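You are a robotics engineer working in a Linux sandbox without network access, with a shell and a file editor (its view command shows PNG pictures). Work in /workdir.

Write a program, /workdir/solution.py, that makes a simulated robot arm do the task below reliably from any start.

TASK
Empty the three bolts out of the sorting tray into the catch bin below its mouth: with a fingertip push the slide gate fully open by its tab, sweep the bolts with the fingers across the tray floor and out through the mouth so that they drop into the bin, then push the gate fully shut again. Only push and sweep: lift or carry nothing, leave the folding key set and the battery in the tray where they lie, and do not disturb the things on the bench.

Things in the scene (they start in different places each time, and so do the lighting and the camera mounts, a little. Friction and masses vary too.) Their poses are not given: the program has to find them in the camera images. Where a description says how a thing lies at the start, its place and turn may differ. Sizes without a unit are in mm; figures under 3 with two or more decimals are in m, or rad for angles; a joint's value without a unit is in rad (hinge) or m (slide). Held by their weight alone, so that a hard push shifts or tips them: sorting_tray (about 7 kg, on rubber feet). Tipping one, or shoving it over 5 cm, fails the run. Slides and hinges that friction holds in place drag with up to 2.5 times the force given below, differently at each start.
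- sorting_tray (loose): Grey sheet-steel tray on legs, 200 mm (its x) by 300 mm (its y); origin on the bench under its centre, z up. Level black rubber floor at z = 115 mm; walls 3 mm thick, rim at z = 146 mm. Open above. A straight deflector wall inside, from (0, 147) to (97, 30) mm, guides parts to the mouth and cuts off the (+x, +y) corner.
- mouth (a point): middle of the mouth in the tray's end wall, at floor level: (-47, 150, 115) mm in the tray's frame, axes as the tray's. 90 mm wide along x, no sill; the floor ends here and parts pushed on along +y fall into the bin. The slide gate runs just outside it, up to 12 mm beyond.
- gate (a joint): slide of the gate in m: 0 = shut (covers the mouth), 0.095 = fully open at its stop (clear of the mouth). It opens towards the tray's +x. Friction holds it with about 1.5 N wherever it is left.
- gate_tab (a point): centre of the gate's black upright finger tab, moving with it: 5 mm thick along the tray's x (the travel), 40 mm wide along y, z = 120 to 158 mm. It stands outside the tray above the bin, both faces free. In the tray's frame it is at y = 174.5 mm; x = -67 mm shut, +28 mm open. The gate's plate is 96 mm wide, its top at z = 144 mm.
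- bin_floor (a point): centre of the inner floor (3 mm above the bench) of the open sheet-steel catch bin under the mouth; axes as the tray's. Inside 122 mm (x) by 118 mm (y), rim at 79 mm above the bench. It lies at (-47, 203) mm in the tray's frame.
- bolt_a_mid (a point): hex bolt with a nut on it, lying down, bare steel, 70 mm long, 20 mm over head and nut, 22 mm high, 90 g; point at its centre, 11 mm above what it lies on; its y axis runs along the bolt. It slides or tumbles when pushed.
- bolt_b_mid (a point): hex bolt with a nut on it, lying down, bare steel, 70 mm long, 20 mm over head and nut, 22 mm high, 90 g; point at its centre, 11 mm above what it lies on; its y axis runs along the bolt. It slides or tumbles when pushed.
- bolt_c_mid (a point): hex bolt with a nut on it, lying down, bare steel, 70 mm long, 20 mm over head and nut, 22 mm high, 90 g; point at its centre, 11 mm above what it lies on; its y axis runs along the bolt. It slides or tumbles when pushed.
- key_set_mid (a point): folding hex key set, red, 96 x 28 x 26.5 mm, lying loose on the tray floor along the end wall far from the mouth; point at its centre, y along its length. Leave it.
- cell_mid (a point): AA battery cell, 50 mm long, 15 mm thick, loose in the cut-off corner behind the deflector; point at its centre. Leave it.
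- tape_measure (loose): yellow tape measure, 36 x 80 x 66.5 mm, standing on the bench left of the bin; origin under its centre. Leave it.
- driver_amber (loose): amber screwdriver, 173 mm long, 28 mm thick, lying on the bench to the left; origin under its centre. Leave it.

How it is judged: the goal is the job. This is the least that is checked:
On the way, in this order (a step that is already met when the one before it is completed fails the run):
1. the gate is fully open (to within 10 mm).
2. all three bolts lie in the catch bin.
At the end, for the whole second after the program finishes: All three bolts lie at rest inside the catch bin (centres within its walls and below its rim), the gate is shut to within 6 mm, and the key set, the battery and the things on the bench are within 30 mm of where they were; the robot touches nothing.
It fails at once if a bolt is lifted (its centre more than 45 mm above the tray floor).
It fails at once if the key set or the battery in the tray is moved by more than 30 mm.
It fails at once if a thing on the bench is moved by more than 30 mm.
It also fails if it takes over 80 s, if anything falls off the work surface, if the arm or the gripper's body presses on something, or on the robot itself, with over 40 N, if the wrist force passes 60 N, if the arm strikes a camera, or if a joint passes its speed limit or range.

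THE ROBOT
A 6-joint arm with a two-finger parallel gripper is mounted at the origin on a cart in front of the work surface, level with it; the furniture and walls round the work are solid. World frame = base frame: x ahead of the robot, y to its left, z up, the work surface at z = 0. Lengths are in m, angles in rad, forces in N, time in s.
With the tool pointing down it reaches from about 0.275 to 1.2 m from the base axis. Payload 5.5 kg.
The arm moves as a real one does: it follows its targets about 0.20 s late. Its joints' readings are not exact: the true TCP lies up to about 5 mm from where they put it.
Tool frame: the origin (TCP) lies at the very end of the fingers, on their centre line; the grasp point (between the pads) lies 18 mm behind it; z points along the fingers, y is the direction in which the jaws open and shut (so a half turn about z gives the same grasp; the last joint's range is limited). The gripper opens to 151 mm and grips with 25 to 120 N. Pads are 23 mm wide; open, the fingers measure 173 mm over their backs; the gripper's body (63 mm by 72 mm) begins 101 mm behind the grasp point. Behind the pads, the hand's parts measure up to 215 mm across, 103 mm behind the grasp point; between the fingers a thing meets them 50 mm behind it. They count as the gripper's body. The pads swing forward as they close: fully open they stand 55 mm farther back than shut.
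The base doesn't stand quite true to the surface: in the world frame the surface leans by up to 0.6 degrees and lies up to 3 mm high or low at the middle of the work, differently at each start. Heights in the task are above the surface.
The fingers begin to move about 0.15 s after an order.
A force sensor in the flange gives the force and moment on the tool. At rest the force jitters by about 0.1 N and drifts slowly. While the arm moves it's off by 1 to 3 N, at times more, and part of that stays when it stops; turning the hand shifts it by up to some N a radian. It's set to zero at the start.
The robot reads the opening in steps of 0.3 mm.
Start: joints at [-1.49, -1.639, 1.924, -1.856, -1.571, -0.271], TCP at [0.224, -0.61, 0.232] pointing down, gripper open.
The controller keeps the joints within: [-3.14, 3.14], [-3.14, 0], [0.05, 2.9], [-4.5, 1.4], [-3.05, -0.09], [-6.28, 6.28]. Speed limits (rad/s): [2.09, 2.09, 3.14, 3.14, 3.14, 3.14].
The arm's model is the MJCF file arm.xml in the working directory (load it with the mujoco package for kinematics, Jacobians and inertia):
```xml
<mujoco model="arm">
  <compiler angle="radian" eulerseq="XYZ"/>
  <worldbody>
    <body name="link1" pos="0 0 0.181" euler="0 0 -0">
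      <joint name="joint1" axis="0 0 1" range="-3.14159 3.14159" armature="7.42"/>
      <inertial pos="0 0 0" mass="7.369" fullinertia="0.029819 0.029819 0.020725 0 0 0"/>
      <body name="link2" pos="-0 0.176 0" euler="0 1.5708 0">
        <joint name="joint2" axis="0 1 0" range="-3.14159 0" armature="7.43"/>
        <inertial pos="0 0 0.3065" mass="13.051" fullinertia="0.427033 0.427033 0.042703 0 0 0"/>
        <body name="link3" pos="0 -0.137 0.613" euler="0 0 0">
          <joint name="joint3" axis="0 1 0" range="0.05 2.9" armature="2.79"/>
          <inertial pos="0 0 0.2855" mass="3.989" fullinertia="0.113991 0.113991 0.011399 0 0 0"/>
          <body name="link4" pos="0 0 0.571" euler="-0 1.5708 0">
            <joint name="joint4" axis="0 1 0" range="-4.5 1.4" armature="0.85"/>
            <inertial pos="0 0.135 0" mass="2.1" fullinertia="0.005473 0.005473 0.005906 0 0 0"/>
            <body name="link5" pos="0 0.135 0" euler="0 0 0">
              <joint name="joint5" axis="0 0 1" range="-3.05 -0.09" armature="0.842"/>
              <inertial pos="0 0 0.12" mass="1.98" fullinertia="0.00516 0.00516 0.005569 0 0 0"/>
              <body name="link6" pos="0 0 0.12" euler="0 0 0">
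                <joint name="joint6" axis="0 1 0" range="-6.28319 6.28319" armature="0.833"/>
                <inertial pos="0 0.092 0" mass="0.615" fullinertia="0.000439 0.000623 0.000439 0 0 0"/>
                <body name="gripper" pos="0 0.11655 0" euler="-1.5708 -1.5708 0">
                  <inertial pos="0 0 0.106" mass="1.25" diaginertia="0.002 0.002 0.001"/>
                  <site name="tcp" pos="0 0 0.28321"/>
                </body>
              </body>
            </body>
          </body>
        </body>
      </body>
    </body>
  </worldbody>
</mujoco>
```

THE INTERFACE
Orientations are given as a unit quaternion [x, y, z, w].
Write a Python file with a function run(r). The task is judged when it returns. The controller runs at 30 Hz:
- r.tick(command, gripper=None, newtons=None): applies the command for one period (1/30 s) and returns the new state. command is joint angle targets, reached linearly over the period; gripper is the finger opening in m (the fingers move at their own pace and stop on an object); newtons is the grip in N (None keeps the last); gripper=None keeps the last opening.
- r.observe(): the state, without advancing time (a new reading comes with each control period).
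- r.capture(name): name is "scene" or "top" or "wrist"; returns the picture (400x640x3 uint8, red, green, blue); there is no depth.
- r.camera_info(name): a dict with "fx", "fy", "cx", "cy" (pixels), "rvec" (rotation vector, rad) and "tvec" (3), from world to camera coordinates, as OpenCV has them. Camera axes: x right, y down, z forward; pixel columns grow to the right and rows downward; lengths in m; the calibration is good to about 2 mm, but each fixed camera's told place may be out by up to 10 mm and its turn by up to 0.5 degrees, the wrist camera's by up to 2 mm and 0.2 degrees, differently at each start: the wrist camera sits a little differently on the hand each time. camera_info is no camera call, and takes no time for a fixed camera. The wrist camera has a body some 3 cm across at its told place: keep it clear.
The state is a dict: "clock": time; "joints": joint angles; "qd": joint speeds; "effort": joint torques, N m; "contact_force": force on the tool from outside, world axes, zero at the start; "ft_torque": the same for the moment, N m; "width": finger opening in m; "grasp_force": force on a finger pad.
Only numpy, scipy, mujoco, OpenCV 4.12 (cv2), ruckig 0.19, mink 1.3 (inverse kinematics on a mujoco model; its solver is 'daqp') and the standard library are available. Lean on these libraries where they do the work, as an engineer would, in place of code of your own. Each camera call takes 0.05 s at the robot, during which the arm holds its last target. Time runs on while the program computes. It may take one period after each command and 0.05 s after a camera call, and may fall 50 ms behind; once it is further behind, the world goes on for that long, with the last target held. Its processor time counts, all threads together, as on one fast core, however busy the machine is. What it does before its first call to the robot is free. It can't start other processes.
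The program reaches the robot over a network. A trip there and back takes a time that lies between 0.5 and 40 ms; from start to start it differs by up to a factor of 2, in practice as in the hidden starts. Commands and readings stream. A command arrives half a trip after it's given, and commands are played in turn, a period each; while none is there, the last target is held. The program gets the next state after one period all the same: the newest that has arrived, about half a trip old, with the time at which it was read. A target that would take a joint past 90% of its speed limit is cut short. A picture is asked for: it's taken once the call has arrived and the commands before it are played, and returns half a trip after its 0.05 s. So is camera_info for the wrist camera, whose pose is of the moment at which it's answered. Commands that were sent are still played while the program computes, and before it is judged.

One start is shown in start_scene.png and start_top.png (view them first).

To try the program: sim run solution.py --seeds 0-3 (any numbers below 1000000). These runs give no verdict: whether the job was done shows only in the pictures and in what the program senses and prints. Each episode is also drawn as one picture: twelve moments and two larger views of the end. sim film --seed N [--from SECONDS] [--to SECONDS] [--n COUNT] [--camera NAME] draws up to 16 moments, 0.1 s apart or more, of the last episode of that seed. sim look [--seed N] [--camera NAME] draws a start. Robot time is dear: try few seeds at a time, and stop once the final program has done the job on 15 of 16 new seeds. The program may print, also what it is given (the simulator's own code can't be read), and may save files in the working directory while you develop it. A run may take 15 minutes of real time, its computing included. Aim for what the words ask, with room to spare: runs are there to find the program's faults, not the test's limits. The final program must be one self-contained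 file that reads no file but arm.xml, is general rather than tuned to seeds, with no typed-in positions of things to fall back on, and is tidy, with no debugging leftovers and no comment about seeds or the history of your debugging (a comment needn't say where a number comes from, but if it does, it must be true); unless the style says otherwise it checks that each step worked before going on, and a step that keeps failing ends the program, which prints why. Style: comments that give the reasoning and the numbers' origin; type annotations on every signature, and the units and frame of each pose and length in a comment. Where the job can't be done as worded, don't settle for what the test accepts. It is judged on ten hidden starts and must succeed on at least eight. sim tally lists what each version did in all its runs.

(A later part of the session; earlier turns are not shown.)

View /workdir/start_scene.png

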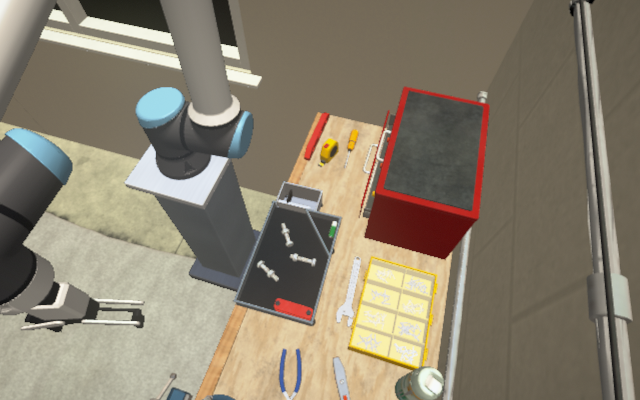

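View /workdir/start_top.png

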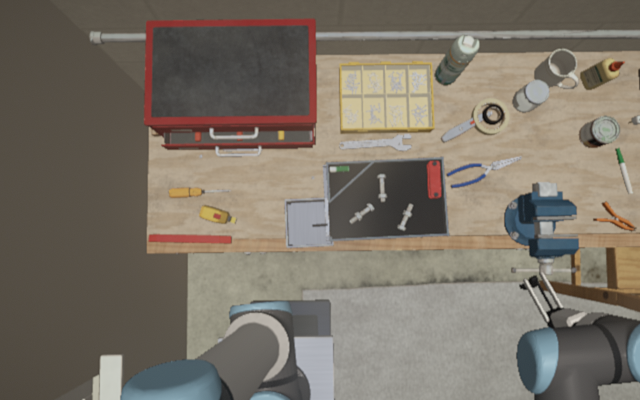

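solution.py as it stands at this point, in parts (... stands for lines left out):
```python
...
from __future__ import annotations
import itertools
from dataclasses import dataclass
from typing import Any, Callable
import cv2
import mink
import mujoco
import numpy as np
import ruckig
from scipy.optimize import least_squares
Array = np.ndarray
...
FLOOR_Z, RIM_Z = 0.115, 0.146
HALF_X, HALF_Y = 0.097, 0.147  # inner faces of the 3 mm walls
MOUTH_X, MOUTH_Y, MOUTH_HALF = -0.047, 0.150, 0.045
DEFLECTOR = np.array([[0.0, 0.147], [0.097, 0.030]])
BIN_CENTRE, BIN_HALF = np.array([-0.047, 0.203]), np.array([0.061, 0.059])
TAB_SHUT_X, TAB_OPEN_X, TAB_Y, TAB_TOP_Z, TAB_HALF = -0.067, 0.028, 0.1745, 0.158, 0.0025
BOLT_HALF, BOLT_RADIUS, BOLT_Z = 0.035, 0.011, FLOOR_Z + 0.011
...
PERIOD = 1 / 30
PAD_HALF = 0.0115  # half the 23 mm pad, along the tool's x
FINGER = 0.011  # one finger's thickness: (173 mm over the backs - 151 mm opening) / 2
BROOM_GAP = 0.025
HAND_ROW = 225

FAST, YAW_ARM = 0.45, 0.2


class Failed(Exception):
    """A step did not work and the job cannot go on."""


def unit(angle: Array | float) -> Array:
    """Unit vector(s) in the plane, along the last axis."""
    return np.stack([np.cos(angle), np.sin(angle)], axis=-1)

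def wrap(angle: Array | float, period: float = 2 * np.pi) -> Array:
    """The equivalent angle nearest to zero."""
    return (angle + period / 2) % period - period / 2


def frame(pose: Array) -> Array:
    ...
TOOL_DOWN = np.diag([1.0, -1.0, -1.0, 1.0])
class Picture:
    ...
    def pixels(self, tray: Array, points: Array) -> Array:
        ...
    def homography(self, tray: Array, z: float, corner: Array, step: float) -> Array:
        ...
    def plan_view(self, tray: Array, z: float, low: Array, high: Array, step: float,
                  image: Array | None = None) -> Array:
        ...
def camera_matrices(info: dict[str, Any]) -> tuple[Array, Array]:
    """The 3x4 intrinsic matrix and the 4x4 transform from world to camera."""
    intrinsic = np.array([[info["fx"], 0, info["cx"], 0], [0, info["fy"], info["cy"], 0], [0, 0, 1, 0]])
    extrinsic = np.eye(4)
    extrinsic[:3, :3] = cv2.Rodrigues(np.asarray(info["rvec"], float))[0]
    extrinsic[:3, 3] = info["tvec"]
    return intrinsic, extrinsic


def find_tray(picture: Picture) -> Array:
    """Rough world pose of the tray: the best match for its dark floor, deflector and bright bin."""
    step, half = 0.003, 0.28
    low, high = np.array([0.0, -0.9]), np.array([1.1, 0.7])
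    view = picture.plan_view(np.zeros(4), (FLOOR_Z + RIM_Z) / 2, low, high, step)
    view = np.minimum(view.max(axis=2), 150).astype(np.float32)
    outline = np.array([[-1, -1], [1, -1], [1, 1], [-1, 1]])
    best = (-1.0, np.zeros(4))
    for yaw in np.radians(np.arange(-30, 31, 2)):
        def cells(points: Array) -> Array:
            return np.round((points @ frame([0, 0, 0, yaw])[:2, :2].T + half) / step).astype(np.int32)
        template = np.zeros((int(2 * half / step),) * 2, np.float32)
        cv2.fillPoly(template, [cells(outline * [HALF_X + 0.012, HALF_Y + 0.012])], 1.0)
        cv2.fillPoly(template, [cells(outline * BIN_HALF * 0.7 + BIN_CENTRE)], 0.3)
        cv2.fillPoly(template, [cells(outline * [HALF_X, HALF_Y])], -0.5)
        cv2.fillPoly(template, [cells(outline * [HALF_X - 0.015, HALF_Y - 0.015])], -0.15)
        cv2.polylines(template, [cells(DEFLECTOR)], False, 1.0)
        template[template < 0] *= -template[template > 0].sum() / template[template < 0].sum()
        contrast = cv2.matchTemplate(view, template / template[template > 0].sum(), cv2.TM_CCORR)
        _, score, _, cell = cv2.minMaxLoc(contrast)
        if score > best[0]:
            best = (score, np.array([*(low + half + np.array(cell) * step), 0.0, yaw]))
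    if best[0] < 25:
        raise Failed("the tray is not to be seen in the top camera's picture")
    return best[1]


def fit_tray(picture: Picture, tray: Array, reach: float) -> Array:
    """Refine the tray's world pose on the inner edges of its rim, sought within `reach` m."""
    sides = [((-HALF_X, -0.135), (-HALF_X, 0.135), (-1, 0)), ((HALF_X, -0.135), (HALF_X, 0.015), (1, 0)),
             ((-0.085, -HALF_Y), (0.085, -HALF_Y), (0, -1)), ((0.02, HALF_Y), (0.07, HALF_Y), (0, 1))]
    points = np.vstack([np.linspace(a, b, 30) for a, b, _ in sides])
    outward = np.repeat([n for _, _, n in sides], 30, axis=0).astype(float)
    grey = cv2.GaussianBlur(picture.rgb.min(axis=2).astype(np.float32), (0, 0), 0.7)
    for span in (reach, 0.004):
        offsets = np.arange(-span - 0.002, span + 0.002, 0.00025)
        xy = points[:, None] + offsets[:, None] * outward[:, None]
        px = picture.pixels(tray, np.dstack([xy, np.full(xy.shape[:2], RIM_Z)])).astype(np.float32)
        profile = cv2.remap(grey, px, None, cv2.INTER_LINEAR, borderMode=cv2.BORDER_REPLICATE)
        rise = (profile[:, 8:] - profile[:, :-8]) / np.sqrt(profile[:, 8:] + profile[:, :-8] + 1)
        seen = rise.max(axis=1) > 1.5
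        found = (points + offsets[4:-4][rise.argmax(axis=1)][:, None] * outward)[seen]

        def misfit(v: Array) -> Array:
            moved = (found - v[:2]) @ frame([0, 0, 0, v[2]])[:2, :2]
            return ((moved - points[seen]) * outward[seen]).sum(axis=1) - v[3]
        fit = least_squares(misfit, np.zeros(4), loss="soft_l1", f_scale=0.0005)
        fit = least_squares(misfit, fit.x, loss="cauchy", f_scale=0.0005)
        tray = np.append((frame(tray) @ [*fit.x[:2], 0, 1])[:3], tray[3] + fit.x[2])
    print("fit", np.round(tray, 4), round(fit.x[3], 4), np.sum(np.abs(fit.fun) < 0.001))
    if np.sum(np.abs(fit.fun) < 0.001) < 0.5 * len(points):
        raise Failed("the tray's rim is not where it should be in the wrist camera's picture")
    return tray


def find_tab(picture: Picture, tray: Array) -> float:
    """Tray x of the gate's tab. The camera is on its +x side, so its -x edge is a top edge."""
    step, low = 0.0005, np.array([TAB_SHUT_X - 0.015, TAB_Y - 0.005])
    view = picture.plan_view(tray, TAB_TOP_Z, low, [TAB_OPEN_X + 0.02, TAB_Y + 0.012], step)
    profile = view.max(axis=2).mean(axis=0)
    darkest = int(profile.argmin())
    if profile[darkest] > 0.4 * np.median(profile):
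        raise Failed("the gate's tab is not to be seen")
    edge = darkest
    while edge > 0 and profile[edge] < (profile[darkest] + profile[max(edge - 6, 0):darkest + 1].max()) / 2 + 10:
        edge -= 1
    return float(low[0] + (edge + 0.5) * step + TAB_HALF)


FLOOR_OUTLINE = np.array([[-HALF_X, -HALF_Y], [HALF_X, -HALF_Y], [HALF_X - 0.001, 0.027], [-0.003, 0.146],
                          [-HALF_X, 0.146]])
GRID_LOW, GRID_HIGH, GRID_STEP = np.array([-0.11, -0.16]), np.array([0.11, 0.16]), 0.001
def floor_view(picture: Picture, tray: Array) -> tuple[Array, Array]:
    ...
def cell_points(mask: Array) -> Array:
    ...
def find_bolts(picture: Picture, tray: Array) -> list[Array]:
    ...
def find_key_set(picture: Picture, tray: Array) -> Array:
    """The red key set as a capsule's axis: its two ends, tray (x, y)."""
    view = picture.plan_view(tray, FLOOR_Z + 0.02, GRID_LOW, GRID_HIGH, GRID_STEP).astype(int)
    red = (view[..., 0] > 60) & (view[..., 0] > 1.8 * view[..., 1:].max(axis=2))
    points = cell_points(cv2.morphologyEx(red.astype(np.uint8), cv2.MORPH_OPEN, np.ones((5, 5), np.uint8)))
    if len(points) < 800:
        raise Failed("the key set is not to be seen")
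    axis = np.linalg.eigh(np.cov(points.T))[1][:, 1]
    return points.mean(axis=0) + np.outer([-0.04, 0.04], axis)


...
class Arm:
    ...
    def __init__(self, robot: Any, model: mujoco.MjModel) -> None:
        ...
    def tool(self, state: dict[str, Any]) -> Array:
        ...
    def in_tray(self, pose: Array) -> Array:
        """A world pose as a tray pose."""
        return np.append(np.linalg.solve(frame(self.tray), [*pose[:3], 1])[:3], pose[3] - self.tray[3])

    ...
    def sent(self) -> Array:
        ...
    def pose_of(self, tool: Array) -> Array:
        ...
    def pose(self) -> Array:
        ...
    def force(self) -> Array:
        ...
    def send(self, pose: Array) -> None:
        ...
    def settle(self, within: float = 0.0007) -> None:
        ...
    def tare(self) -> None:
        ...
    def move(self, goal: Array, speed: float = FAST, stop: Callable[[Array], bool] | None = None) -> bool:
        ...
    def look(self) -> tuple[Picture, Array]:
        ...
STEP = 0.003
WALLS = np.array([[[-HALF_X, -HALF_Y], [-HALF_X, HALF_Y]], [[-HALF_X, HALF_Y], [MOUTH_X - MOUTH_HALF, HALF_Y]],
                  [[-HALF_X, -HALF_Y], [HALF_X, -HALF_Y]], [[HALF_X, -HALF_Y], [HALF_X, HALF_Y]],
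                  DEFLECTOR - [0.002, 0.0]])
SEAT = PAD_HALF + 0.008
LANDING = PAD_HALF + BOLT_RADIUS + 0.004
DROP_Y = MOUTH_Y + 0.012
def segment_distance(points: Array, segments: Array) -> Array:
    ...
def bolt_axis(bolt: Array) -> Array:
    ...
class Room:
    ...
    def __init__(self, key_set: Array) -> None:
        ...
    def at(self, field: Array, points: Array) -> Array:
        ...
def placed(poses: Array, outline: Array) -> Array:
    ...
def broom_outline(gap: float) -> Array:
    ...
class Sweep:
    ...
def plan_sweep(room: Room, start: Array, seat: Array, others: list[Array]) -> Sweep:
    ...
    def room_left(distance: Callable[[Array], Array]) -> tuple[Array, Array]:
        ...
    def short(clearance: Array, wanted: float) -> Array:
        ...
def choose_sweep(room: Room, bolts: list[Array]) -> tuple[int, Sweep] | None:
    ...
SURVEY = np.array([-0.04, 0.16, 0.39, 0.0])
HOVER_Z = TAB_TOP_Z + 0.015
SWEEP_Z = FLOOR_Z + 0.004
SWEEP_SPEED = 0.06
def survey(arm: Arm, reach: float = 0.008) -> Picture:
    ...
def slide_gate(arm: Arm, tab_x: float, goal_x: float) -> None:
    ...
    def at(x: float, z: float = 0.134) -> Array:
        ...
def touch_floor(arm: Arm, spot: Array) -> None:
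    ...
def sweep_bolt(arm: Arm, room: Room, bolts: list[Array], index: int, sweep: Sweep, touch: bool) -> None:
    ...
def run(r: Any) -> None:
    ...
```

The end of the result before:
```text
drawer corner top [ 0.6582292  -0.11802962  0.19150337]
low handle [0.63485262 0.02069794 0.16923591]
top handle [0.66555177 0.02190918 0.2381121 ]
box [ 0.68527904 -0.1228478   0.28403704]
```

```bash
cd /workdir; cp solution.py dev/v0.py; cat > solution.py <<'E'
"""Open the tray's gate, sweep the three bolts into the catch bin, and shut the gate again.

The fingers, a little parted, make a broom with two points of contact. A bolt pushed broadside
lies stably against both, so it can be steered along a curve to the mouth. A bolt that the broom
cannot get behind is first turned or shifted by a short nudge with the shut fingertips. The wrist
camera surveys the tray before every stroke and watches the bolt during a sweep.

Lengths are in m, angles in rad, forces in N, times in s. Frames:
  world  the robot's base frame;
  tray   the task's tray frame: origin on the bench under its centre, +y towards the mouth.
A "pose" is (x, y, z, yaw), or (x, y, yaw) on the floor. For the hand it is the TCP's, tool pointing
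down, and yaw is the direction of the tool's x axis: the side on which the wrist camera sits and the
way the broom pushes. For a bolt it is the middle of its length and the direction of its axis.
"""
from __future__ import annotations

import itertools
from dataclasses import dataclass
from typing import Any, Callable

import cv2
import mink
import mujoco
import numpy as np
import ruckig
from scipy.optimize import least_squares

Array = np.ndarray

# ---- The scene, from the task's description (tray frame, m) ----
FLOOR_Z, RIM_Z = 0.115, 0.146
HALF_X, HALF_Y = 0.097, 0.147  # inner faces of the 3 mm walls
MOUTH_X, MOUTH_HALF = -0.047, 0.045
MOUTH_Y = 0.150
DROP_Y = MOUTH_Y + 0.012  # outer side of the gate's runner: past it nothing holds a bolt up
DEFLECTOR = np.array([[0.0, 0.147], [0.097, 0.030]])
# The floor on the bolts' side of the deflector, whose face is half a wall off its centre line.
FLOOR = np.array([[-0.002, HALF_Y], [HALF_X, 0.028], [HALF_X, -HALF_Y], [-HALF_X, -HALF_Y], [-HALF_X, HALF_Y]])
BIN_CENTRE, BIN_HALF = np.array([-0.047, 0.203]), np.array([0.061, 0.059])
TAB_SHUT_X, TAB_OPEN_X, TAB_Y, TAB_TOP_Z, TAB_HALF = -0.067, 0.028, 0.1745, 0.158, 0.0025
BOLT_COUNT, BOLT_HALF, BOLT_RADIUS = 3, 0.035, 0.011

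# ---- The hand (tool frame, m) ----
PAD_HALF = 0.0115  # half the 23 mm pad, along the tool's x
FINGER = 0.011  # one finger's thickness: (173 mm over the backs - 151 mm opening) / 2
BROOM_GAP = 0.025  # the broom is then 47 mm wide, two thirds of a bolt
SEAT = PAD_HALF + 0.008  # TCP to the axis of a pushed bolt: between shank (6 mm) and nut (10 mm)
HAND_ROW = 225  # below this row of the wrist picture the hand's pale links come into view

# ---- Hand poses and heights (tray frame, m) ----
SURVEY = np.array([-0.04, 0.16, 0.39, 0.0])  # tray and bin both in view, clear of the fingers
HOVER_Z = TAB_TOP_Z + 0.02  # over everything on the tray
PUSH_Z = FLOOR_Z + 0.005  # under a bolt's axis, yet clear of a floor that leans 0.6 deg (3 mm)
TAB_PUSH_Z = 0.135  # about the middle of the tab's height

# ---- Speeds (m/s) and forces (N) ----
# Against something solid the force was seen to rise by some 20 N per mm commanded, and the arm
# takes 0.1 s to answer a stop. So whatever may end in contact has to be slow.
PERIOD = 1 / 30
TRAVEL_SPEED, PUSH_SPEED, CAREFUL_SPEED, TOUCH_SPEED = 0.45, 0.07, 0.02, 0.007
TURN_RATE = 1.8  # rad/s, well under the last joint's limit even while the base turns too
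BLOCKED_FORCE = 10.0  # over the gate's 3.75 N at worst plus the sensor's 3 N error in motion
FORCE_PER_TURN = 7.0  # N/rad: the most that turning the hand was seen to shift the reading

MAX_STROKES, GATE_TRIES = 8, 3
LAST_STROKE_TIME = 63.0  # s; leaves time for that stroke and the gate within the 80 s allowed


class Failed(Exception):
    """A step did not work and the job cannot go on."""


def unit(angle: Array | float) -> Array:
    """Unit vector(s) in the plane, along a new last axis."""
    return np.stack([np.cos(angle), np.sin(angle)], axis=-1)


def wrap(angle: Array | float, period: float = 2 * np.pi) -> Array:
    """The equivalent angle nearest to zero."""
    return (angle + period / 2) % period - period / 2


def axes(angle: float) -> Array:
    """2x2 rotation: its columns are the "ahead" and "left" of something heading at `angle`."""
    return np.column_stack([unit(angle), unit(angle + np.pi / 2)])


def frame(pose: Array) -> Array:
    """4x4 transform of the upright frame at a pose (x, y, z, yaw)."""
    transform = np.eye(4)
    transform[:2, :2], transform[:3, 3] = axes(pose[3]), pose[:3]
    return transform


def placed(poses: Array, points: Array) -> Array:
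    """Points (n, 2), given as (ahead, left) of floor poses (..., 3), in the poses' frame: (..., n, 2)."""
    ahead = unit(poses[..., 2])[..., None, :]
    return poses[..., None, :2] + points[:, :1] * ahead + points[:, 1:] * ahead[..., ::-1] * [-1, 1]


# ============================================================================================ vision

# The grid on which the floor is viewed and mapped (tray frame, m); columns along x, rows along y.
GRID_LOW, GRID_HIGH, GRID_STEP = np.array([-0.15, -0.19]), np.array([0.15, 0.25]), 0.001


@dataclass
class Picture:
    """A camera picture with its calibration. `tray` arguments are the tray frame's world pose."""
    rgb: Array
    projection: Array  # 3x4, from world points (m) to homogeneous pixels

    def pixels(self, tray: Array, points: Array, z: float) -> Array:
        """Pixel (column, row) of tray points (..., 2) at tray height z."""
        matrix = self.projection @ frame(tray)
        scaled = points @ matrix[:, :2].T + z * matrix[:, 2] + matrix[:, 3]
        return scaled[..., :2] / scaled[..., 2:]

    def plan_view(self, tray: Array, z: float, low: Array = GRID_LOW, high: Array = GRID_HIGH,
                  step: float = GRID_STEP) -> Array:
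        """The picture resampled on the plane at tray height z, between tray corners low and high."""
        grid = np.array([[step, 0, low[0]], [0, step, low[1]], [0, 0, z], [0, 0, 1]])
        size = np.round((high - low) / step).astype(int) + 1
        return cv2.warpPerspective(self.rgb, self.projection @ frame(tray) @ grid, tuple(size),
                                   flags=cv2.INTER_LINEAR | cv2.WARP_INVERSE_MAP)


def camera_matrices(info: dict[str, Any]) -> tuple[Array, Array]:
    """The 3x4 intrinsic matrix and the 4x4 transform from world to camera."""
    intrinsic = np.array([[info["fx"], 0, info["cx"], 0], [0, info["fy"], info["cy"], 0], [0, 0, 1, 0]])
    extrinsic = np.eye(4)
    extrinsic[:3, :3] = cv2.Rodrigues(np.asarray(info["rvec"], float))[0]
    extrinsic[:3, 3] = info["tvec"]
    return intrinsic, extrinsic


def blobs(mask: Array) -> Array:
    """A grid mask without its specks and lines, that is all under 5 mm wide."""
    return cv2.morphologyEx(mask.astype(np.uint8), cv2.MORPH_OPEN, np.ones((5, 5), np.uint8))


def grid_points(mask: Array) -> Array:
    """Tray (x, y) of a grid mask's cells."""
    return np.argwhere(mask)[:, ::-1] * GRID_STEP + GRID_LOW


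def grid_cells(points: Array) -> Array:
    """(column, row) of the grid cells nearest to tray points."""
    return np.round((np.clip(points, GRID_LOW, GRID_HIGH) - GRID_LOW) / GRID_STEP).astype(np.int32)


def main_axis(points: Array) -> Array:
    """Unit direction in which points (n, 2) spread most."""
    return np.linalg.eigh(np.cov(points.T))[1][:, 1]


def find_tray(picture: Picture) -> Array:
    """Rough world pose of the tray: the best match for a dark floor with pale rim, deflector and bin."""
    step, half = 0.003, 0.28  # m: about the top camera's pixel; half the template, bin included
    low, high = np.array([0.0, -0.9]), np.array([1.1, 0.7])  # world (x, y): the space before the robot
    view = picture.plan_view(np.zeros(4), (FLOOR_Z + RIM_Z) / 2, low, high, step)
    view = np.minimum(view.max(axis=2), 150).astype(np.float32)  # anything pale counts the same
    square = np.array([[-1, -1], [1, -1], [1, 1], [-1, 1]])
    inside = np.array([HALF_X, HALF_Y])
    # The floor counts most along its edge, where no bolts lie and which fixes the pose.
    layers = [(square * (inside + 0.012), 1.0), (square * BIN_HALF * 0.7 + BIN_CENTRE, 0.3),
              (square * inside, -0.5), (square * (inside - 0.015), -0.15), (DEFLECTOR, 1.0)]
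    best_contrast, best_pose = 0.0, np.zeros(4)
    for yaw in np.radians(np.arange(-30, 31, 2)):
        template = np.zeros((int(2 * half / step),) * 2, np.float32)
        for outline, weight in layers:
            cv2.fillPoly(template, [np.round((outline @ axes(yaw).T + half) / step).astype(np.int32)], weight)
        for part in (template > 0, template < 0):
            template[part] /= abs(template[part].sum())
        _, contrast, _, cell = cv2.minMaxLoc(cv2.matchTemplate(view, template, cv2.TM_CCORR))
        if contrast > best_contrast:
            best_contrast, best_pose = contrast, np.array([*(low + half + np.array(cell) * step), 0.0, yaw])
    if best_contrast < 25:  # grey levels between the pale parts and the dark
        raise Failed("the tray is not to be seen in the top camera's picture")
    return best_pose


def fit_tray(picture: Picture, tray: Array, reach: float) -> Array:
    """The tray's world pose, refined on the inner edge of its rim, which is sought within `reach` m."""
    # Stretches of rim (from, to, outward) that keep clear of the corners, deflector and mouth.
    sides = [((-HALF_X, -0.135), (-HALF_X, 0.135), (-1, 0)), ((HALF_X, -0.1), (HALF_X, 0.015), (1, 0)),
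             ((-0.085, -HALF_Y), (0.085, -HALF_Y), (0, -1)), ((0.02, HALF_Y), (0.07, HALF_Y), (0, 1))]
    points = np.vstack([np.linspace(a, b, 30) for a, b, _ in sides])
    outward = np.repeat([normal for _, _, normal in sides], 30, axis=0)
    grey = cv2.GaussianBlur(picture.rgb.min(axis=2).astype(np.float32), (0, 0), 0.7)

    def misfit(shift: Array, edge: Array) -> Array:
        """Distances (m) off the rim for a shift (x, y, yaw, growth); growth takes up an error in height."""
        return (((edge - shift[:2]) @ axes(shift[2]) - points) * outward).sum(axis=1) - shift[3]

    for span in (reach, 0.004):
        offsets = np.arange(-span - 0.001, span + 0.001, 0.00025)
        across = picture.pixels(tray, points[:, None] + offsets[:, None] * outward[:, None], RIM_Z)
        profile = cv2.remap(grey, across.astype(np.float32), None, cv2.INTER_LINEAR,
                            borderMode=cv2.BORDER_REPLICATE)
        # The rise in brightness over 2 mm, favouring one out of the dark over one on the pale bench.
        rise = (profile[:, 8:] - profile[:, :-8]) / np.sqrt(profile[:, 8:] + profile[:, :-8] + 1)
        edge = points + offsets[4:-4][rise.argmax(axis=1)][:, None] * outward
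        shift = np.zeros(4)
        for loss in ("soft_l1", "cauchy"):  # convex first, then one that ignores stray edges
            shift = least_squares(misfit, shift, loss=loss, f_scale=0.0005, args=(edge,)).x
        tray = tray + [*(axes(tray[3]) @ shift[:2]), 0.0, shift[2]]
    if np.mean(np.abs(misfit(shift, edge)) < 0.001) < 0.6:
        raise Failed("the tray's rim is not where it should be in the wrist camera's picture")
    return tray


def find_tab(picture: Picture, tray: Array) -> float:
    """Tray x (m) of the black tab. The survey sees its +x face, so only its -x edge is a top edge."""
    step, low = 0.0005, np.array([TAB_SHUT_X - 0.015, TAB_Y - 0.005])
    view = picture.plan_view(tray, TAB_TOP_Z, low, np.array([TAB_OPEN_X + 0.02, TAB_Y + 0.012]), step)
    profile = view.max(axis=2).mean(axis=0)
    if profile.min() > 0.4 * np.median(profile):
        raise Failed("the gate's tab is not to be seen")
    edge = int(profile.argmin())
    while edge > 0 and profile[edge - 1] < profile.min() + 25:
        edge -= 1
    return float(low[0] + edge * step + TAB_HALF)


def steel_on_floor(picture: Picture, tray: Array) -> Array:
    """Tray (x, y) of the grid cells that show bare steel against the black floor."""
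    # Keep the pixels whose rays pass inside both the rim and the floor's edge: the walls are pale too.
    clear = np.zeros(picture.rgb.shape[:2], np.uint8)
    clear[:HAND_ROW] = 255
    for z in (FLOOR_Z, RIM_Z):
        corners = np.round(picture.pixels(tray, FLOOR, z)).astype(np.int32)
        clear &= cv2.fillPoly(np.zeros_like(clear), [corners], 255)
    clear = Picture(clear, picture.projection).plan_view(tray, FLOOR_Z + BOLT_RADIUS)
    clear = cv2.erode(clear, np.ones((7, 7), np.uint8)) > 128
    view = picture.plan_view(tray, FLOOR_Z + BOLT_RADIUS)
    dim = view.min(axis=2)
    # Glare lightens parts of the floor, so measure against the darkest level within 25 mm.
    floor = cv2.erode(cv2.blur(np.where(clear, dim, 255), (5, 5)), np.ones((51, 51), np.uint8))
    return grid_points(blobs(clear & (dim > floor + 60.0) & (dim > 0.65 * view.max(axis=2))))


def find_bolts(picture: Picture, tray: Array) -> list[Array]:
    """Tray poses of the bolts on the floor. They are picked out one by one, so they may touch."""
    points, bolts = steel_on_floor(picture, tray), []
    least, cell = 300, 0.002  # mm^2, a third of a bolt's outline; m, the search's resolution
    while len(points) > least:
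        best_cover, middle, angle = 0.0, np.zeros(2), 0.0
        for trial in np.radians(np.arange(0, 180, 6)):
            local = points @ axes(trial)
            cells = ((local - local.min(axis=0)) / cell).astype(int)
            counts = np.zeros(cells.max(axis=0) + 1, np.float32)
            np.add.at(counts, tuple(cells.T), 1)
            # The steel under a window the size of a shank, 14 x 70 mm.
            covers = cv2.boxFilter(counts, -1, (7, 35), normalize=False, borderType=cv2.BORDER_CONSTANT)
            _, cover, _, spot = cv2.minMaxLoc(covers)
            if cover > best_cover:
                best_cover, angle = cover, trial
                middle = axes(trial) @ (local.min(axis=0) + (np.array(spot[::-1]) + 0.5) * cell)
        if best_cover < least:
            break
        for _ in range(3):
            own = (np.abs((points - middle) @ axes(angle)) < [BOLT_HALF + 0.004, BOLT_RADIUS + 0.002]).all(axis=1)
            axis, centroid = main_axis(points[own]), points[own].mean(axis=0)
            angle = np.arctan2(axis[1], axis[0])
            middle = centroid + axis * np.percentile((points[own] - centroid) @ axis, [1, 99]).mean()
        bolts.append(np.array([*middle, angle]))
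        points = points[~own]
    return bolts


def find_key_set(picture: Picture, tray: Array) -> Array:
    """Tray (x, y) of the corners of a box round the red key set."""
    view = picture.plan_view(tray, FLOOR_Z + 0.02).astype(int)  # near the top of its 26.5 mm
    points = grid_points(blobs((view[..., 0] > 60) & (view[..., 0] > 1.7 * view[..., 1:].max(axis=2))))
    points = points[(np.abs(points) < [HALF_X, HALF_Y]).all(axis=1)]
    if len(points) < 1000:  # mm^2, of 96 x 28
        raise Failed("the key set is not to be seen")
    return cv2.boxPoints(cv2.minAreaRect(points.astype(np.float32)))


def bin_change(before: Picture, after: Picture, tray: Array) -> int:
    """Area (mm^2) of the bin that looks different in two pictures taken from the survey pose."""
    views = [cv2.blur(p.plan_view(tray, 0.014, BIN_CENTRE - BIN_HALF, BIN_CENTRE + BIN_HALF), (3, 3))
             for p in (before, after)]  # 0.014 m: the height of a bolt's axis in the bin
    return int(np.count_nonzero(cv2.absdiff(*views).max(axis=2) > 15))


# ========================================================================================== planning
# A pushed bolt is taken to move rigidly with the fingers, which holds as long as the line of the
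# pushing force passes between the points of contact. Many strokes are traced that way and priced by
# how near they come to things and to slipping off. All poses here are tray poses on the floor.

PLAN_STEP = 0.005  # m of the bolt's travel between the points of a path
GYRATION = BOLT_HALF / np.sqrt(3)  # a rod's radius of gyration: a push e off centre turns it on radius^2 / e
MAX_SLANT = np.radians(30)  # of the push to the pads' normal; rubber on steel holds at this
MIN_CLEARANCE = 0.004  # m from fingers to anything solid: the wrist camera's 2 mm and 0.2 deg at 0.5 m
UNSAFE = 50.0  # added to the cost of a stroke that must not be made
NUDGE_COST = 8.0  # the price of an extra stroke, about that of a sweep with a sharp turn
BOLT_SPINE = np.c_[np.linspace(-1, 1, 5) * (BOLT_HALF - 0.007), np.zeros(5)]  # a bolt as discs along its axis
BOLT_DISC = 0.01


@dataclass
class Stroke:
    """One push: down at the path's first pose, then along it."""
    cost: float
    gap: float  # opening of the fingers, m
    path: Array  # (n, 3) poses of the hand
    clearance: Array  # (n,) m from hand or bolt to the nearest thing that would not give way
    seat: Array | None = None  # for a sweep, the bolt's middle (ahead, left) of the TCP, m


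class Room:
    """Maps of the signed distance (m) to what is in one bolt's way."""

    def __init__(self, key_set: Array, others: list[Array]) -> None:
        left, right = MOUTH_X - MOUTH_HALF, MOUTH_X + MOUTH_HALF
        chute = np.array([[left, HALF_Y], [left, GRID_HIGH[1]], [right, GRID_HIGH[1]], [right, HALF_Y]])
        box = np.array([[-1, -1], [1, -1], [1, 1], [-1, 1]]) * [BOLT_HALF, BOLT_DISC]
        self.solid = np.minimum(-self.distance_map([FLOOR, chute]), self.distance_map([key_set]))
        self.bolts = self.distance_map([placed(bolt, box) for bolt in others])

    @staticmethod
    def distance_map(polygons: list[Array]) -> Array:
        """Distance from each grid cell to the polygons, negative inside them."""
        outside = np.ones(grid_cells(GRID_HIGH)[::-1] + 1, np.uint8)
        for polygon in polygons:
            cv2.fillPoly(outside, [grid_cells(polygon)], 0)
        away, within = (cv2.distanceTransform(m, cv2.DIST_L2, cv2.DIST_MASK_5) for m in (outside, 1 - outside))
        return np.clip((away - within - np.sign(away - within) / 2) * GRID_STEP, -1, 1)

    def clearances(self, poses: Array, outline: Array) -> tuple[Array, Array]:
        """Least distance of an outline, placed at each pose, to solid things and to other bolts."""
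        columns, rows = np.moveaxis(grid_cells(placed(poses, outline)), -1, 0)
        return self.solid[rows, columns].min(axis=-1), self.bolts[rows, columns].min(axis=-1)


def hand_outline(gap: float) -> Array:
    """Points round the fingertips, (ahead, left) of the TCP in m."""
    return np.array(list(itertools.product([-PAD_HALF, PAD_HALF], np.linspace(-1, 1, 4) * (gap / 2 + FINGER))))


def shortfall(clearance: Array, wanted: float) -> Array:
    """By how many mm a clearance (m) falls short."""
    return np.maximum(wanted - clearance, 0) * 1000


def landing(room: Room, gap: float, bolt: Array, hand: Array) -> tuple[float, Array] | None:
    """Cost and pose at which to come down behind `hand`, the pose in contact; None if there is no room."""
    along, across = np.abs(unit(hand[2] - bolt[2]))
    standing = (bolt[:2] - hand[:2]) @ unit(hand[2]) - PAD_HALF - along * BOLT_HALF - across * BOLT_RADIUS
    spaces = np.array([0.008, 0.006, MIN_CLEARANCE])  # between the fingers and the bolt to be pushed
    poses = hand - np.outer(spaces - standing, [*unit(hand[2]), 0])
    clearance = np.minimum.reduce([spaces, *room.clearances(poses, hand_outline(gap))])
    best = int(clearance.argmax())
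    if clearance[best] < MIN_CLEARANCE:
        return None
    return float(0.5 * shortfall(clearance[best], 0.008)), poses[best]


def price(room: Room, gap: float, hands: Array, bolts: Array) -> tuple[Array, Array]:
    """Cost (m,) and clearance (m, n) of m paths of hand and bolt, each (m, n, 3)."""
    hand_solid, hand_bolts = room.clearances(hands, hand_outline(gap))
    bolt_solid, bolt_bolts = (c - BOLT_DISC for c in room.clearances(bolts, BOLT_SPINE))
    hand, others = hand_solid.min(axis=1), np.minimum(hand_bolts, bolt_bolts).min(axis=1)
    bolt = bolt_solid.min(axis=1)
    # A bolt may graze a wall, or stay as near one as it was; the fingers must not. Brushing another
    # bolt does no harm, but where that one goes is not foreseen.
    squeezed = bolt < np.minimum(bolt_solid[:, 0], 0) - 0.001
    cost = (0.5 * shortfall(hand, 0.01) + 0.6 * shortfall(bolt, 0.008) + 0.8 * shortfall(others, 0.005)
            + UNSAFE * ((hand < MIN_CLEARANCE) | squeezed))
    return cost, np.minimum(hand_solid, bolt_solid + MIN_CLEARANCE)


# Ways of steering, in every combination: the broom's set angle to the way it goes, how far ahead it
# aims at the mouth's centre line (m), its turning radius (m), and a straight lead-in (m).
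STEERING = np.array(list(itertools.product(
    np.radians([-28, -14, 0, 14, 28]), [0.025, 0.06, 0.15], [0.03, 0.05], [0.0, 0.025]))).T


def steer(start: Array) -> tuple[Array, Array]:
    """Tracks (m, n, 3) of a bolt's middle and the broom's yaw, and the push's slant (m, n), per steering."""
    bias, aim, radius, lead = STEERING
    middle, yaw = np.tile(start[:2], (len(bias), 1)), np.full(len(bias), start[2])
    track, slants = [], []
    for step in range(100):  # 0.5 m, longer than any useful sweep
        going, steering = middle[:, 1] < DROP_Y + SEAT, step * PLAN_STEP >= lead
        wanted = np.arctan2(np.clip(MOUTH_Y - 0.01 - middle[:, 1], 0.025, aim), MOUTH_X - middle[:, 0])
        slant = np.clip(wanted - yaw, -MAX_SLANT, MAX_SLANT) * (going & steering)
        track.append(np.c_[middle, yaw])
        slants.append(slant)
        if not going.any():
            break
        middle = middle + PLAN_STEP * unit(yaw + slant) * going[:, None]
        turn = np.clip(0.7 * (wanted + bias - yaw), -PLAN_STEP / radius, PLAN_STEP / radius)
        yaw = yaw + turn * (going & steering)
    return np.stack(track, axis=1), np.stack(slants, axis=1)


def sweeps(room: Room, bolt: Array, offsets: tuple[float, ...]) -> list[Stroke]:
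    """The best sweep to the mouth from each side of a bolt, for each offset (m) of it along the broom."""
    strokes = []
    for side, offset in itertools.product((0, np.pi), offsets):
        yaw, seat = np.pi / 2 + wrap(bolt[2] + side), np.array([SEAT, offset])
        down = landing(room, BROOM_GAP, bolt, np.array([*(bolt[:2] - axes(yaw) @ seat), yaw]))
        if down is None or abs(yaw - np.pi / 2) > np.radians(135):  # or a U-turn, past the last joint's range
            continue
        track, slants = steer(np.array([*bolt[:2], yaw]))
        hands = np.dstack([placed(track, -seat[None])[:, :, 0], track[..., 2]])
        cost, clearance = price(room, BROOM_GAP, hands, track + [0, 0, np.pi / 2])
        # Where the line of force meets the broom, as a share of its half width: past 1 the bolt turns off it.
        curvature, slants = np.diff(track[..., 2], axis=1) / PLAN_STEP, slants[:, :-1]
        load = (offset - GYRATION ** 2 * curvature - (SEAT - PAD_HALF) * np.tan(slants)) / (BROOM_GAP / 2 + FINGER)
        moving = track[:, :-1, 1] < DROP_Y + SEAT
        cost += (moving * (0.06 + 0.12 * (slants / MAX_SLANT) ** 2 + 0.4 * load ** 2 + load ** 6)).sum(axis=1)
        cost += UNSAFE * (track[:, -1, 1] < DROP_Y)
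        best = int(cost.argmin())
        end = int(moving[best].sum()) + 1
        strokes.append(Stroke(float(cost[best]) + down[0], BROOM_GAP, np.vstack([down[1], hands[best, :end]]),
                              np.append(clearance[best, 0], clearance[best, :end]), seat))
    return strokes


def nudges(room: Room, bolt: Array) -> list[tuple[Stroke, Array]]:
    """Short pushes with the fingers shut, each with the pose in which it should leave the bolt."""
    # Contacts (yaw to the bolt's axis, bolt's middle ahead and left of the TCP, extra cost): on either side at
    # the middle or near an end, and, as a last resort since the bolt may swing away, end on.
    contacts = [(side, SEAT, offset, 0.0) for side in (-np.pi / 2, np.pi / 2) for offset in (-0.025, 0.0, 0.025)]
    contacts += [(end, PAD_HALF + BOLT_HALF, offset, 15.0) for end in (0.0, np.pi) for offset in (-0.007, 0.007)]
    results = []
    for side, ahead, left, extra in contacts:
        yaw, seat = bolt[2] + side, np.array([ahead, left])
        down = landing(room, 0.0, bolt, np.array([*(bolt[:2] - axes(yaw) @ seat), yaw]))
        if down is None:
            continue
        curvature = 0.0 if extra else left / (GYRATION ** 2 + left ** 2 / 2)
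        # The shut fingers look the same after a half turn: take the yaw nearer to the survey's.
        half_turn = np.array([0, 0, wrap(yaw, np.pi) - yaw])
        for slant, steps in itertools.product(np.radians([-20, 0, 20]), (3, 6)):
            yaws = yaw + curvature * PLAN_STEP * np.arange(steps + 1)
            travel = np.cumsum(PLAN_STEP * unit((yaws[1:] + yaws[:-1]) / 2 + slant), axis=0)
            track = np.c_[bolt[:2] + np.vstack([[0, 0], travel]), yaws]
            hands, bolts = np.c_[placed(track, -seat[None])[:, 0], yaws], track - [0, 0, side]
            cost, clearance = price(room, 0.0, hands[None], bolts[None])
            stroke = Stroke(float(cost[0]) + down[0] + extra + NUDGE_COST + 2 * abs(slant), 0.0,
                            np.vstack([down[1], hands]) + half_turn, np.append(clearance[0, 0], clearance[0]))
            results.append((stroke, bolts[-1]))
    return results


def choose_stroke(key_set: Array, bolts: list[Array]) -> Stroke:
    """The cheapest sweep of any bolt, or a nudge if that and the sweep it makes possible come cheaper."""
    rooms = [Room(key_set, bolts[:i] + bolts[i + 1:]) for i in range(len(bolts))]
    options = [(stroke.cost, stroke) for room, bolt in zip(rooms, bolts)
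               for stroke in sweeps(room, bolt, (-0.008, 0.0, 0.008)) if stroke.cost < UNSAFE]
    best_cost, best = min(options, key=lambda option: option[0], default=(np.inf, None))
    candidates = [(stroke, room, outcome) for room, bolt in zip(rooms, bolts) if best_cost > 2 * NUDGE_COST
                  for stroke, outcome in nudges(room, bolt)]
    for stroke, room, outcome in sorted(candidates, key=lambda candidate: candidate[0].cost):
        if stroke.cost > min(best_cost, UNSAFE):
            break
        # With no sweep in sight even then, the more room the bolt gains the better.
        stuck = 3 * UNSAFE - 1000 * room.clearances(outcome, BOLT_SPINE[1:-1])[0]
        cost = stroke.cost + min((sweep.cost for sweep in sweeps(room, outcome, (0.0,))), default=stuck)
        if cost < best_cost:
            best_cost, best = cost, stroke
    if best is None:
        raise Failed("there is no room to get the fingers behind any bolt that is left")
    return best


# ============================================================================================ motion

class Arm:
    """Moves the hand, pointing down, through poses in the tray frame."""

    def __init__(self, robot: Any, model: mujoco.MjModel) -> None:
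        self.robot = robot
        self.state = robot.observe()
        self.commanded = mink.Configuration(model, self.state["joints"])
        self.measured = mink.Configuration(model)
        self.task = mink.FrameTask("tcp", "site", position_cost=1.0, orientation_cost=1.0)
        self.tray = np.zeros(4)  # world pose of the tray frame
        self.gap = 0.0  # opening asked of the fingers, m
        tool = self.tool()
        self.goal = np.append(tool[:3, 3], np.arctan2(tool[1, 0], tool[0, 0]))  # world pose last sent
        self.force_zero, self.yaw_zero = np.zeros(3), self.goal[3]
        self.intrinsic, extrinsic = camera_matrices(robot.camera_info("wrist"))
        self.tool_to_camera = extrinsic @ tool

    def tool(self) -> Array:
        """4x4 world transform of the tool at the latest joint readings."""
        self.measured.update(self.state["joints"])
        return self.measured.get_transform_frame_to_world("tcp", "site").as_matrix()

    def in_tray(self, pose: Array) -> Array:
        """A world pose as a tray pose."""
        relative = pose - self.tray
        return np.append(relative[:2] @ axes(self.tray[3]), relative[2:])

    @property
    def sent(self) -> Array:
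        """The tray pose last sent."""
        return self.in_tray(self.goal)

    @property
    def pose(self) -> Array:
        """The tray pose that the hand has, about 0.2 s behind the one sent."""
        tool = self.tool()
        yaw = self.goal[3] + wrap(np.arctan2(tool[1, 0], tool[0, 0]) - self.goal[3])
        return self.in_tray(np.append(tool[:3, 3], yaw))

    def send(self, pose: Array) -> None:
        """Command a tray pose for one period."""
        self.goal = self.tray + np.append(axes(self.tray[3]) @ pose[:2], pose[2:])
        self.task.set_target(mink.SE3.from_matrix(frame(self.goal) @ np.diag([1.0, -1.0, -1.0, 1.0])))
        for _ in range(2):  # the steps are small, so two Newton steps are enough
            velocity = mink.solve_ik(self.commanded, [self.task], PERIOD, "daqp", damping=1e-8)
            self.commanded.integrate_inplace(velocity, PERIOD)
        self.state = self.robot.tick(self.commanded.q, gripper=self.gap, newtons=40)

    def settle(self) -> None:
        """Wait until hand and fingers have come to rest at their targets, then zero the force."""
        for _ in range(60):
            self.send(self.sent)
            error = (self.pose - self.sent) * [1, 1, 1, 0.2]  # 0.2 m: yaw as seen across the tray
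            if np.linalg.norm(error) < 0.0005 and abs(self.state["width"] - self.gap) < 0.002:
                self.force_zero, self.yaw_zero = self.state["contact_force"].copy(), self.goal[3]
                return
        raise Failed("the hand does not reach its target")

    def pressed(self, limit: float) -> bool:
        """Whether the force on the hand has passed `limit` N since the last rest."""
        allowance = FORCE_PER_TURN * abs(self.pose[3] + self.tray[3] - self.yaw_zero)
        return bool(np.linalg.norm(self.state["contact_force"] - self.force_zero) > limit + allowance)

    def follow(self, poses: Array, limit: float = np.inf) -> Array | None:
        """Send tray poses, one a period. If the force passes `limit` N, give way and return where it did."""
        for pose in poses:
            self.send(pose)
            if self.pressed(limit):
                contact = self.pose
                self.send(contact - (self.sent - contact) / 2)  # aiming short of it unloads the hand sooner
                return contact
        return None

    def move(self, goal: Array, speed: float = TRAVEL_SPEED, limit: float = np.inf) -> Array | None:
        """Go straight to a tray pose. A force `limit` acts as in `follow`, until the hand has caught up."""
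        start = self.sent
        length = max(np.linalg.norm(goal[:3] - start[:3]), abs(goal[3] - start[3]) * speed / TURN_RATE, 1e-5)
        request, profile = ruckig.InputParameter(1), ruckig.Trajectory(1)
        request.target_position, request.max_velocity = [length], [speed]
        request.max_acceleration, request.max_jerk = [1.5], [12.0]
        ruckig.Ruckig(1).calculate(request, profile)
        times = np.arange(PERIOD, profile.duration + PERIOD + (0.2 if np.isfinite(limit) else 0.0), PERIOD)
        shares = [profile.at_time(min(t, profile.duration))[0][0] / length for t in times]
        return self.follow(start + np.outer(shares, goal - start), limit)

    def rise(self) -> None:
        """Go straight up until clear of the tray."""
        x, y, z, yaw = self.sent
        self.move(np.array([x, y, max(z, HOVER_Z), yaw]))

    def look(self) -> Picture:
        """A picture from the wrist camera."""
        rgb = self.robot.capture("wrist")
        self.state = self.robot.observe()
        return Picture(rgb, self.intrinsic @ self.tool_to_camera @ np.linalg.inv(self.tool()))


# =========================================================================================== the job

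def survey(arm: Arm, reach: float = 0.006) -> Picture:
    """Look at tray and bin from above, and bring the tray's pose up to date (known to `reach` m)."""
    arm.move(SURVEY)
    arm.settle()
    picture = arm.look()
    arm.tray = fit_tray(picture, arm.tray, reach)
    return picture


def push_tab(arm: Arm, tab_x: float, stop_x: float, way: int) -> bool:
    """Push the tab from tray x `tab_x` along `way` (+1, -1) to its stop at `stop_x`. True if that was felt."""
    margin = 0.008  # m, twice the error expected in the tray's place

    def behind(x: float, z: float = TAB_PUSH_Z) -> Array:
        """Tray pose with the fingertips against a tab at x, a little outboard to clear the runner."""
        return np.array([x - way * (PAD_HALF + TAB_HALF), TAB_Y + 0.005, z, 0.0])

    arm.gap = 0.0
    arm.move(behind(tab_x - way * margin, HOVER_Z))
    arm.settle()
    felt = False
    near_stop = stop_x - way * margin
    if (arm.move(behind(tab_x - way * margin), 2 * CAREFUL_SPEED, BLOCKED_FORCE) is None
            and arm.move(behind(near_stop), PUSH_SPEED, BLOCKED_FORCE) is None):
        felt = arm.move(behind(stop_x + way * margin), TOUCH_SPEED, BLOCKED_FORCE) is not None
    arm.move(arm.sent - [way * 0.005, 0, 0, 0], PUSH_SPEED)  # off the tab, so as not to rub it going up
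    arm.rise()
    return felt


def set_gate(arm: Arm, picture: Picture, opening: bool) -> Picture:
    """Push the gate fully open or shut, checking by touch and by sight. Takes and returns a survey."""
    stop_x, way, word = (TAB_OPEN_X, 1, "open") if opening else (TAB_SHUT_X, -1, "shut")
    for _ in range(GATE_TRIES):
        felt = push_tab(arm, find_tab(picture, arm.tray), stop_x, way)
        picture = survey(arm)
        short = way * (stop_x - find_tab(picture, arm.tray))
        print(f"{arm.state['clock']:5.1f} s  gate {word}: stop {'felt' if felt else 'not felt'}, "
              f"tab seen {1000 * short:+.1f} mm short of it")
        if felt and short < 0.004:
            return picture
    raise Failed(f"the gate would not go fully {word} in {GATE_TRIES} tries")


def touch_floor(arm: Arm) -> None:
    """Find the floor under the hand by touch, and correct the tray's height by it."""
    doubt = 0.01  # m: the bench's 3 mm and its lean, and the joint readings' 5 mm
    x, y, _, yaw = arm.sent
    if arm.move(np.array([x, y, FLOOR_Z + doubt, yaw]), CAREFUL_SPEED, BLOCKED_FORCE) is not None:
        raise Failed("the fingers met something well above the tray's floor")
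    arm.settle()
    contact = arm.move(np.array([x, y, FLOOR_Z - doubt, yaw]), TOUCH_SPEED, 4.0)
    if contact is None:
        raise Failed("the fingers did not find the tray's floor")
    arm.tray[2] += contact[2] - FLOOR_Z
    arm.move(np.array([x, y, PUSH_Z, yaw]), PUSH_SPEED)


def bolt_is_seated(arm: Arm, seat: Array) -> bool:
    """Whether the wrist camera shows a bolt lying across the broom, near its planned seat."""
    bolts = find_bolts(arm.look(), arm.tray)
    hand = arm.pose
    return any((np.abs((bolt[:2] - hand[:2]) @ axes(hand[3]) - seat) < 0.014).all()
               and abs(wrap(bolt[2] - hand[3] - np.pi / 2, np.pi)) < np.radians(30) for bolt in bolts)


def push_along(arm: Arm, stroke: Stroke) -> str:
    """Move along a stroke's path, slowly where room is tight. Returns how it ended."""
    speeds = np.interp(stroke.clearance[1:], [MIN_CLEARANCE, 0.01], [CAREFUL_SPEED, PUSH_SPEED])
    steps = np.diff(stroke.path, axis=0)
    durations = np.maximum(np.hypot(*steps[:, :2].T) / speeds, np.abs(steps[:, 2]) / TURN_RATE)
    times = np.append(0, np.cumsum(durations))
    ticks = np.arange(PERIOD, times[-1] + 0.3, PERIOD)  # 0.3 s more, for the hand to catch up
    x, y, yaw = (np.interp(ticks, times, values) for values in stroke.path.T)
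    poses = np.c_[x, y, np.full(len(ticks), PUSH_Z), yaw]
    for start in range(0, len(poses), 12):  # a look every 0.4 s, at most 28 mm apart
        # Nearer the mouth than this, the bolt is no longer wholly against the black floor.
        watch = start > 0 and stroke.seat is not None and arm.pose[1] < HALF_Y - BOLT_HALF - SEAT
        if watch and not bolt_is_seated(arm, stroke.seat):
            return "stopped, the bolt slipped off the fingers"
        if arm.follow(poses[start:start + 12], BLOCKED_FORCE) is not None:
            return "stopped, something was in the way"
    return "done"


def make_stroke(arm: Arm, stroke: Stroke, floor_known: bool) -> str:
    """Come down behind a bolt, push, and rise again. Returns how it ended."""
    x, y, yaw = stroke.path[0]
    arm.gap = stroke.gap
    arm.move(np.array([x, y, HOVER_Z, yaw]))
    arm.settle()
    # Quickly to just above the rim, with room for the doubt in height; from there on with care.
    arm.move(np.array([x, y, RIM_Z + (0.003 if floor_known else 0.011), yaw]))
    if not floor_known:
        touch_floor(arm)
    elif arm.move(np.array([x, y, PUSH_Z, yaw]), CAREFUL_SPEED, BLOCKED_FORCE) is not None:
        arm.rise()
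        return "stopped, the fingers came down on something"
    outcome = push_along(arm, stroke)
    # Back off the bolt before rising, or the pads' friction might roll or lift it.
    pushing = unit(arm.sent[3]) * np.sign(unit(yaw) @ (stroke.path[1, :2] - stroke.path[0, :2]))
    arm.move(arm.sent - [*(0.003 * pushing), 0, 0], PUSH_SPEED)
    arm.rise()
    return outcome


def empty_tray(arm: Arm, picture: Picture) -> Picture:
    """Push until no bolt is left in the tray. Takes and returns a survey."""
    bolts = find_bolts(picture, arm.tray)
    if len(bolts) != BOLT_COUNT:
        raise Failed(f"{len(bolts)} bolts are to be seen in the tray, not {BOLT_COUNT}")
    for count in range(MAX_STROKES):
        if arm.state["clock"] > LAST_STROKE_TIME:
            break
        stroke = choose_stroke(find_key_set(picture, arm.tray), bolts)
        outcome = make_stroke(arm, stroke, floor_known=count > 0)
        before, picture = picture, survey(arm)
        bolts = find_bolts(picture, arm.tray)
        print(f"{arm.state['clock']:5.1f} s  {'nudge' if stroke.seat is None else 'sweep'} {outcome}; "
              f"{len(bolts)} left in the tray, {bin_change(before, picture, arm.tray)} mm^2 of the bin changed")
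        if not bolts:
            return picture
    raise Failed(f"out of strokes or time with {len(bolts)} bolt(s) still in the tray")


def run(r: Any) -> None:
    """Do the job with robot `r`, or stop and print why not."""
    arm = Arm(r, mujoco.MjModel.from_xml_path("arm.xml"))
    try:
        intrinsic, extrinsic = camera_matrices(r.camera_info("top"))
        arm.tray = find_tray(Picture(r.capture("top"), intrinsic @ extrinsic))
        picture = survey(arm, reach=0.025)  # the top camera's 10 mm and 0.5 deg at 1.3 m
        picture = set_gate(arm, picture, opening=True)
        picture = empty_tray(arm, picture)
        set_gate(arm, picture, opening=False)
        print("Done: the tray is empty of bolts and the gate is shut.")
    except Failed as reason:
        print(f"Stopped: {reason}.")
        arm.rise()
E
cat > dev/mc.py <<'E'
import sys; sys.path.insert(0,'.')
from solution import *
import time, collections
rng=np.random.default_rng(int(sys.argv[1]) if len(sys.argv)>1 else 0)
key=np.array([[-.006,-.108],[.094,-.108],[.094,-.14],[-.006,-.14]])
def layout():
    while True:
        b=[np.array([*(np.array(c)+rng.uniform(-1,1,2)*[.02,.018]),rng.uniform(0,np.pi)]) for c in ([-.043,.055],[.035,.01],[-.043,-.048])]
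        if all(min(Room(key,b[:i]+b[i+1:]).clearances(b[i],BOLT_SPINE))>.012 for i in range(3)): return b
if __name__=='__main__':
  C=collections.Counter(); costs=[]; tm=[]
  for n in range(150):
    b=layout(); b0=np.round(np.array(b)*[1e3,1e3,57.3]).tolist(); seq=[]
    try:
        while b and len(seq)<8:
            t=time.process_time(); s=choose_stroke(key,b); tm.append(time.process_time()-t)
            h=s.path[1]; i=int(np.argmin([np.linalg.norm(x[:2]-h[:2]) if s.seat is None else np.linalg.norm(x[:2]-placed(h,s.seat[None])[0]) for x in b]))
            if s.seat is None:
                rel=(b[i][:2]-h[:2])@axes(h[2]); b[i]=np.r_[placed(s.path[-1],rel[None])[0],b[i][2]+s.path[-1,2]-h[2]]; seq.append(('N',i,round(s.cost)))
            else: b.pop(i); seq.append(('S',i,round(s.cost))); costs.append(s.cost)
    except Failed as e: seq.append('FAIL')
    C[len(seq) if not b else 'fail']+=1
    if b or len(seq)>4 or max(x[2] for x in seq)>20: print(b0,seq)
  print(C,np.percentile(costs,[50,90,99]),np.percentile(tm,[50,90,100]))
E
OMP_NUM_THREADS=1 python3 dev/mc.py
```

```text
[[-37.0, 47.0, 126.0], [53.0, -3.0, 156.0], [-61.0, -52.0, 77.0]] [('S', 0, 4), ('S', 0, 7), ('N', 0, 24), ('S', 0, 8)]
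[[-23.0, 48.0, 33.0], [50.0, 21.0, 120.0], [-25.0, -33.0, 135.0]] [('S', 0, 2), ('S', 1, 5), ('N', 0, 24), ('S', 0, 7)]
[[-44.0, 67.0, 123.0], [48.0, 19.0, 124.0], [-26.0, -36.0, 32.0]] [('S', 0, 4), ('S', 1, 3), ('N', 0, 24), ('S', 0, 5)]
[[-36.0, 57.0, 113.0], [51.0, -2.0, 27.0], [-58.0, -63.0, 96.0]] [('S', 0, 5), ('S', 0, 6), ('N', 0, 24), ('S', 0, 8)]
[[-58.0, 52.0, 112.0], [30.0, 18.0, 42.0], [-57.0, -39.0, 120.0]] [('S', 1, 8), ('N', 0, 9), ('S', 0, 2), ('N', 0, 8), ('S', 0, 3)]
[[-63.0, 48.0, 72.0], [54.0, -5.0, 141.0], [-44.0, -61.0, 66.0]] [('S', 1, 15), ('S', 1, 26), ('N', 0, 24), ('S', 0, 4)]
[[-57.0, 40.0, 133.0], [49.0, 24.0, 92.0], [-57.0, -58.0, 82.0]] [('N', 0, 9), ('S', 0, 2), ('N', 0, 9), ('S', 0, 3), ('N', 0, 11), ('S', 0, 4)]
[[-62.0, 61.0, 74.0], [51.0, 23.0, 96.0], [-48.0, -40.0, 128.0]] [('S', 2, 26), ('N', 1, 10), ('S', 1, 17), ('N', 0, 24), ('S', 0, 4)]
[[-39.0, 38.0, 61.0], [15.0, 9.0, 109.0], [-59.0, -57.0, 145.0]] [('N', 0, 9), ('S', 0, 2), ('S', 0, 4), ('N', 0, 10), ('S', 0, 3)]
[[-58.0, 41.0, 94.0], [38.0, 11.0, 110.0], [-28.0, -48.0, 68.0]] [('S', 1, 13), ('S', 1, 15), ('N', 0, 24), ('S', 0, 6)]
[[-40.0, 72.0, 141.0], [34.0, -1.0, 49.0], [-61.0, -45.0, 76.0]] [('S', 0, 3), ('S', 0, 4), ('N', 0, 24), ('S', 0, 8)]
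[[-25.0, 44.0, 150.0], [50.0, 26.0, 117.0], [-48.0, -45.0, 28.0]] [('S', 0, 4), ('S', 1, 4), ('N', 0, 24), ('N', 0, 9), ('S', 0, 6)]
[[-29.0, 37.0, 35.0], [54.0, 13.0, 24.0], [-63.0, -51.0, 78.0]] [('S', 0, 2), ('S', 0, 8), ('N', 0, 24), ('S', 0, 9)]
Counter({3: 98, 4: 47, 5: 4, 6: 1}) [ 4.54891812  8.11575935 15.04122126] [0.13753953 0.35543681 2.21574703]
```

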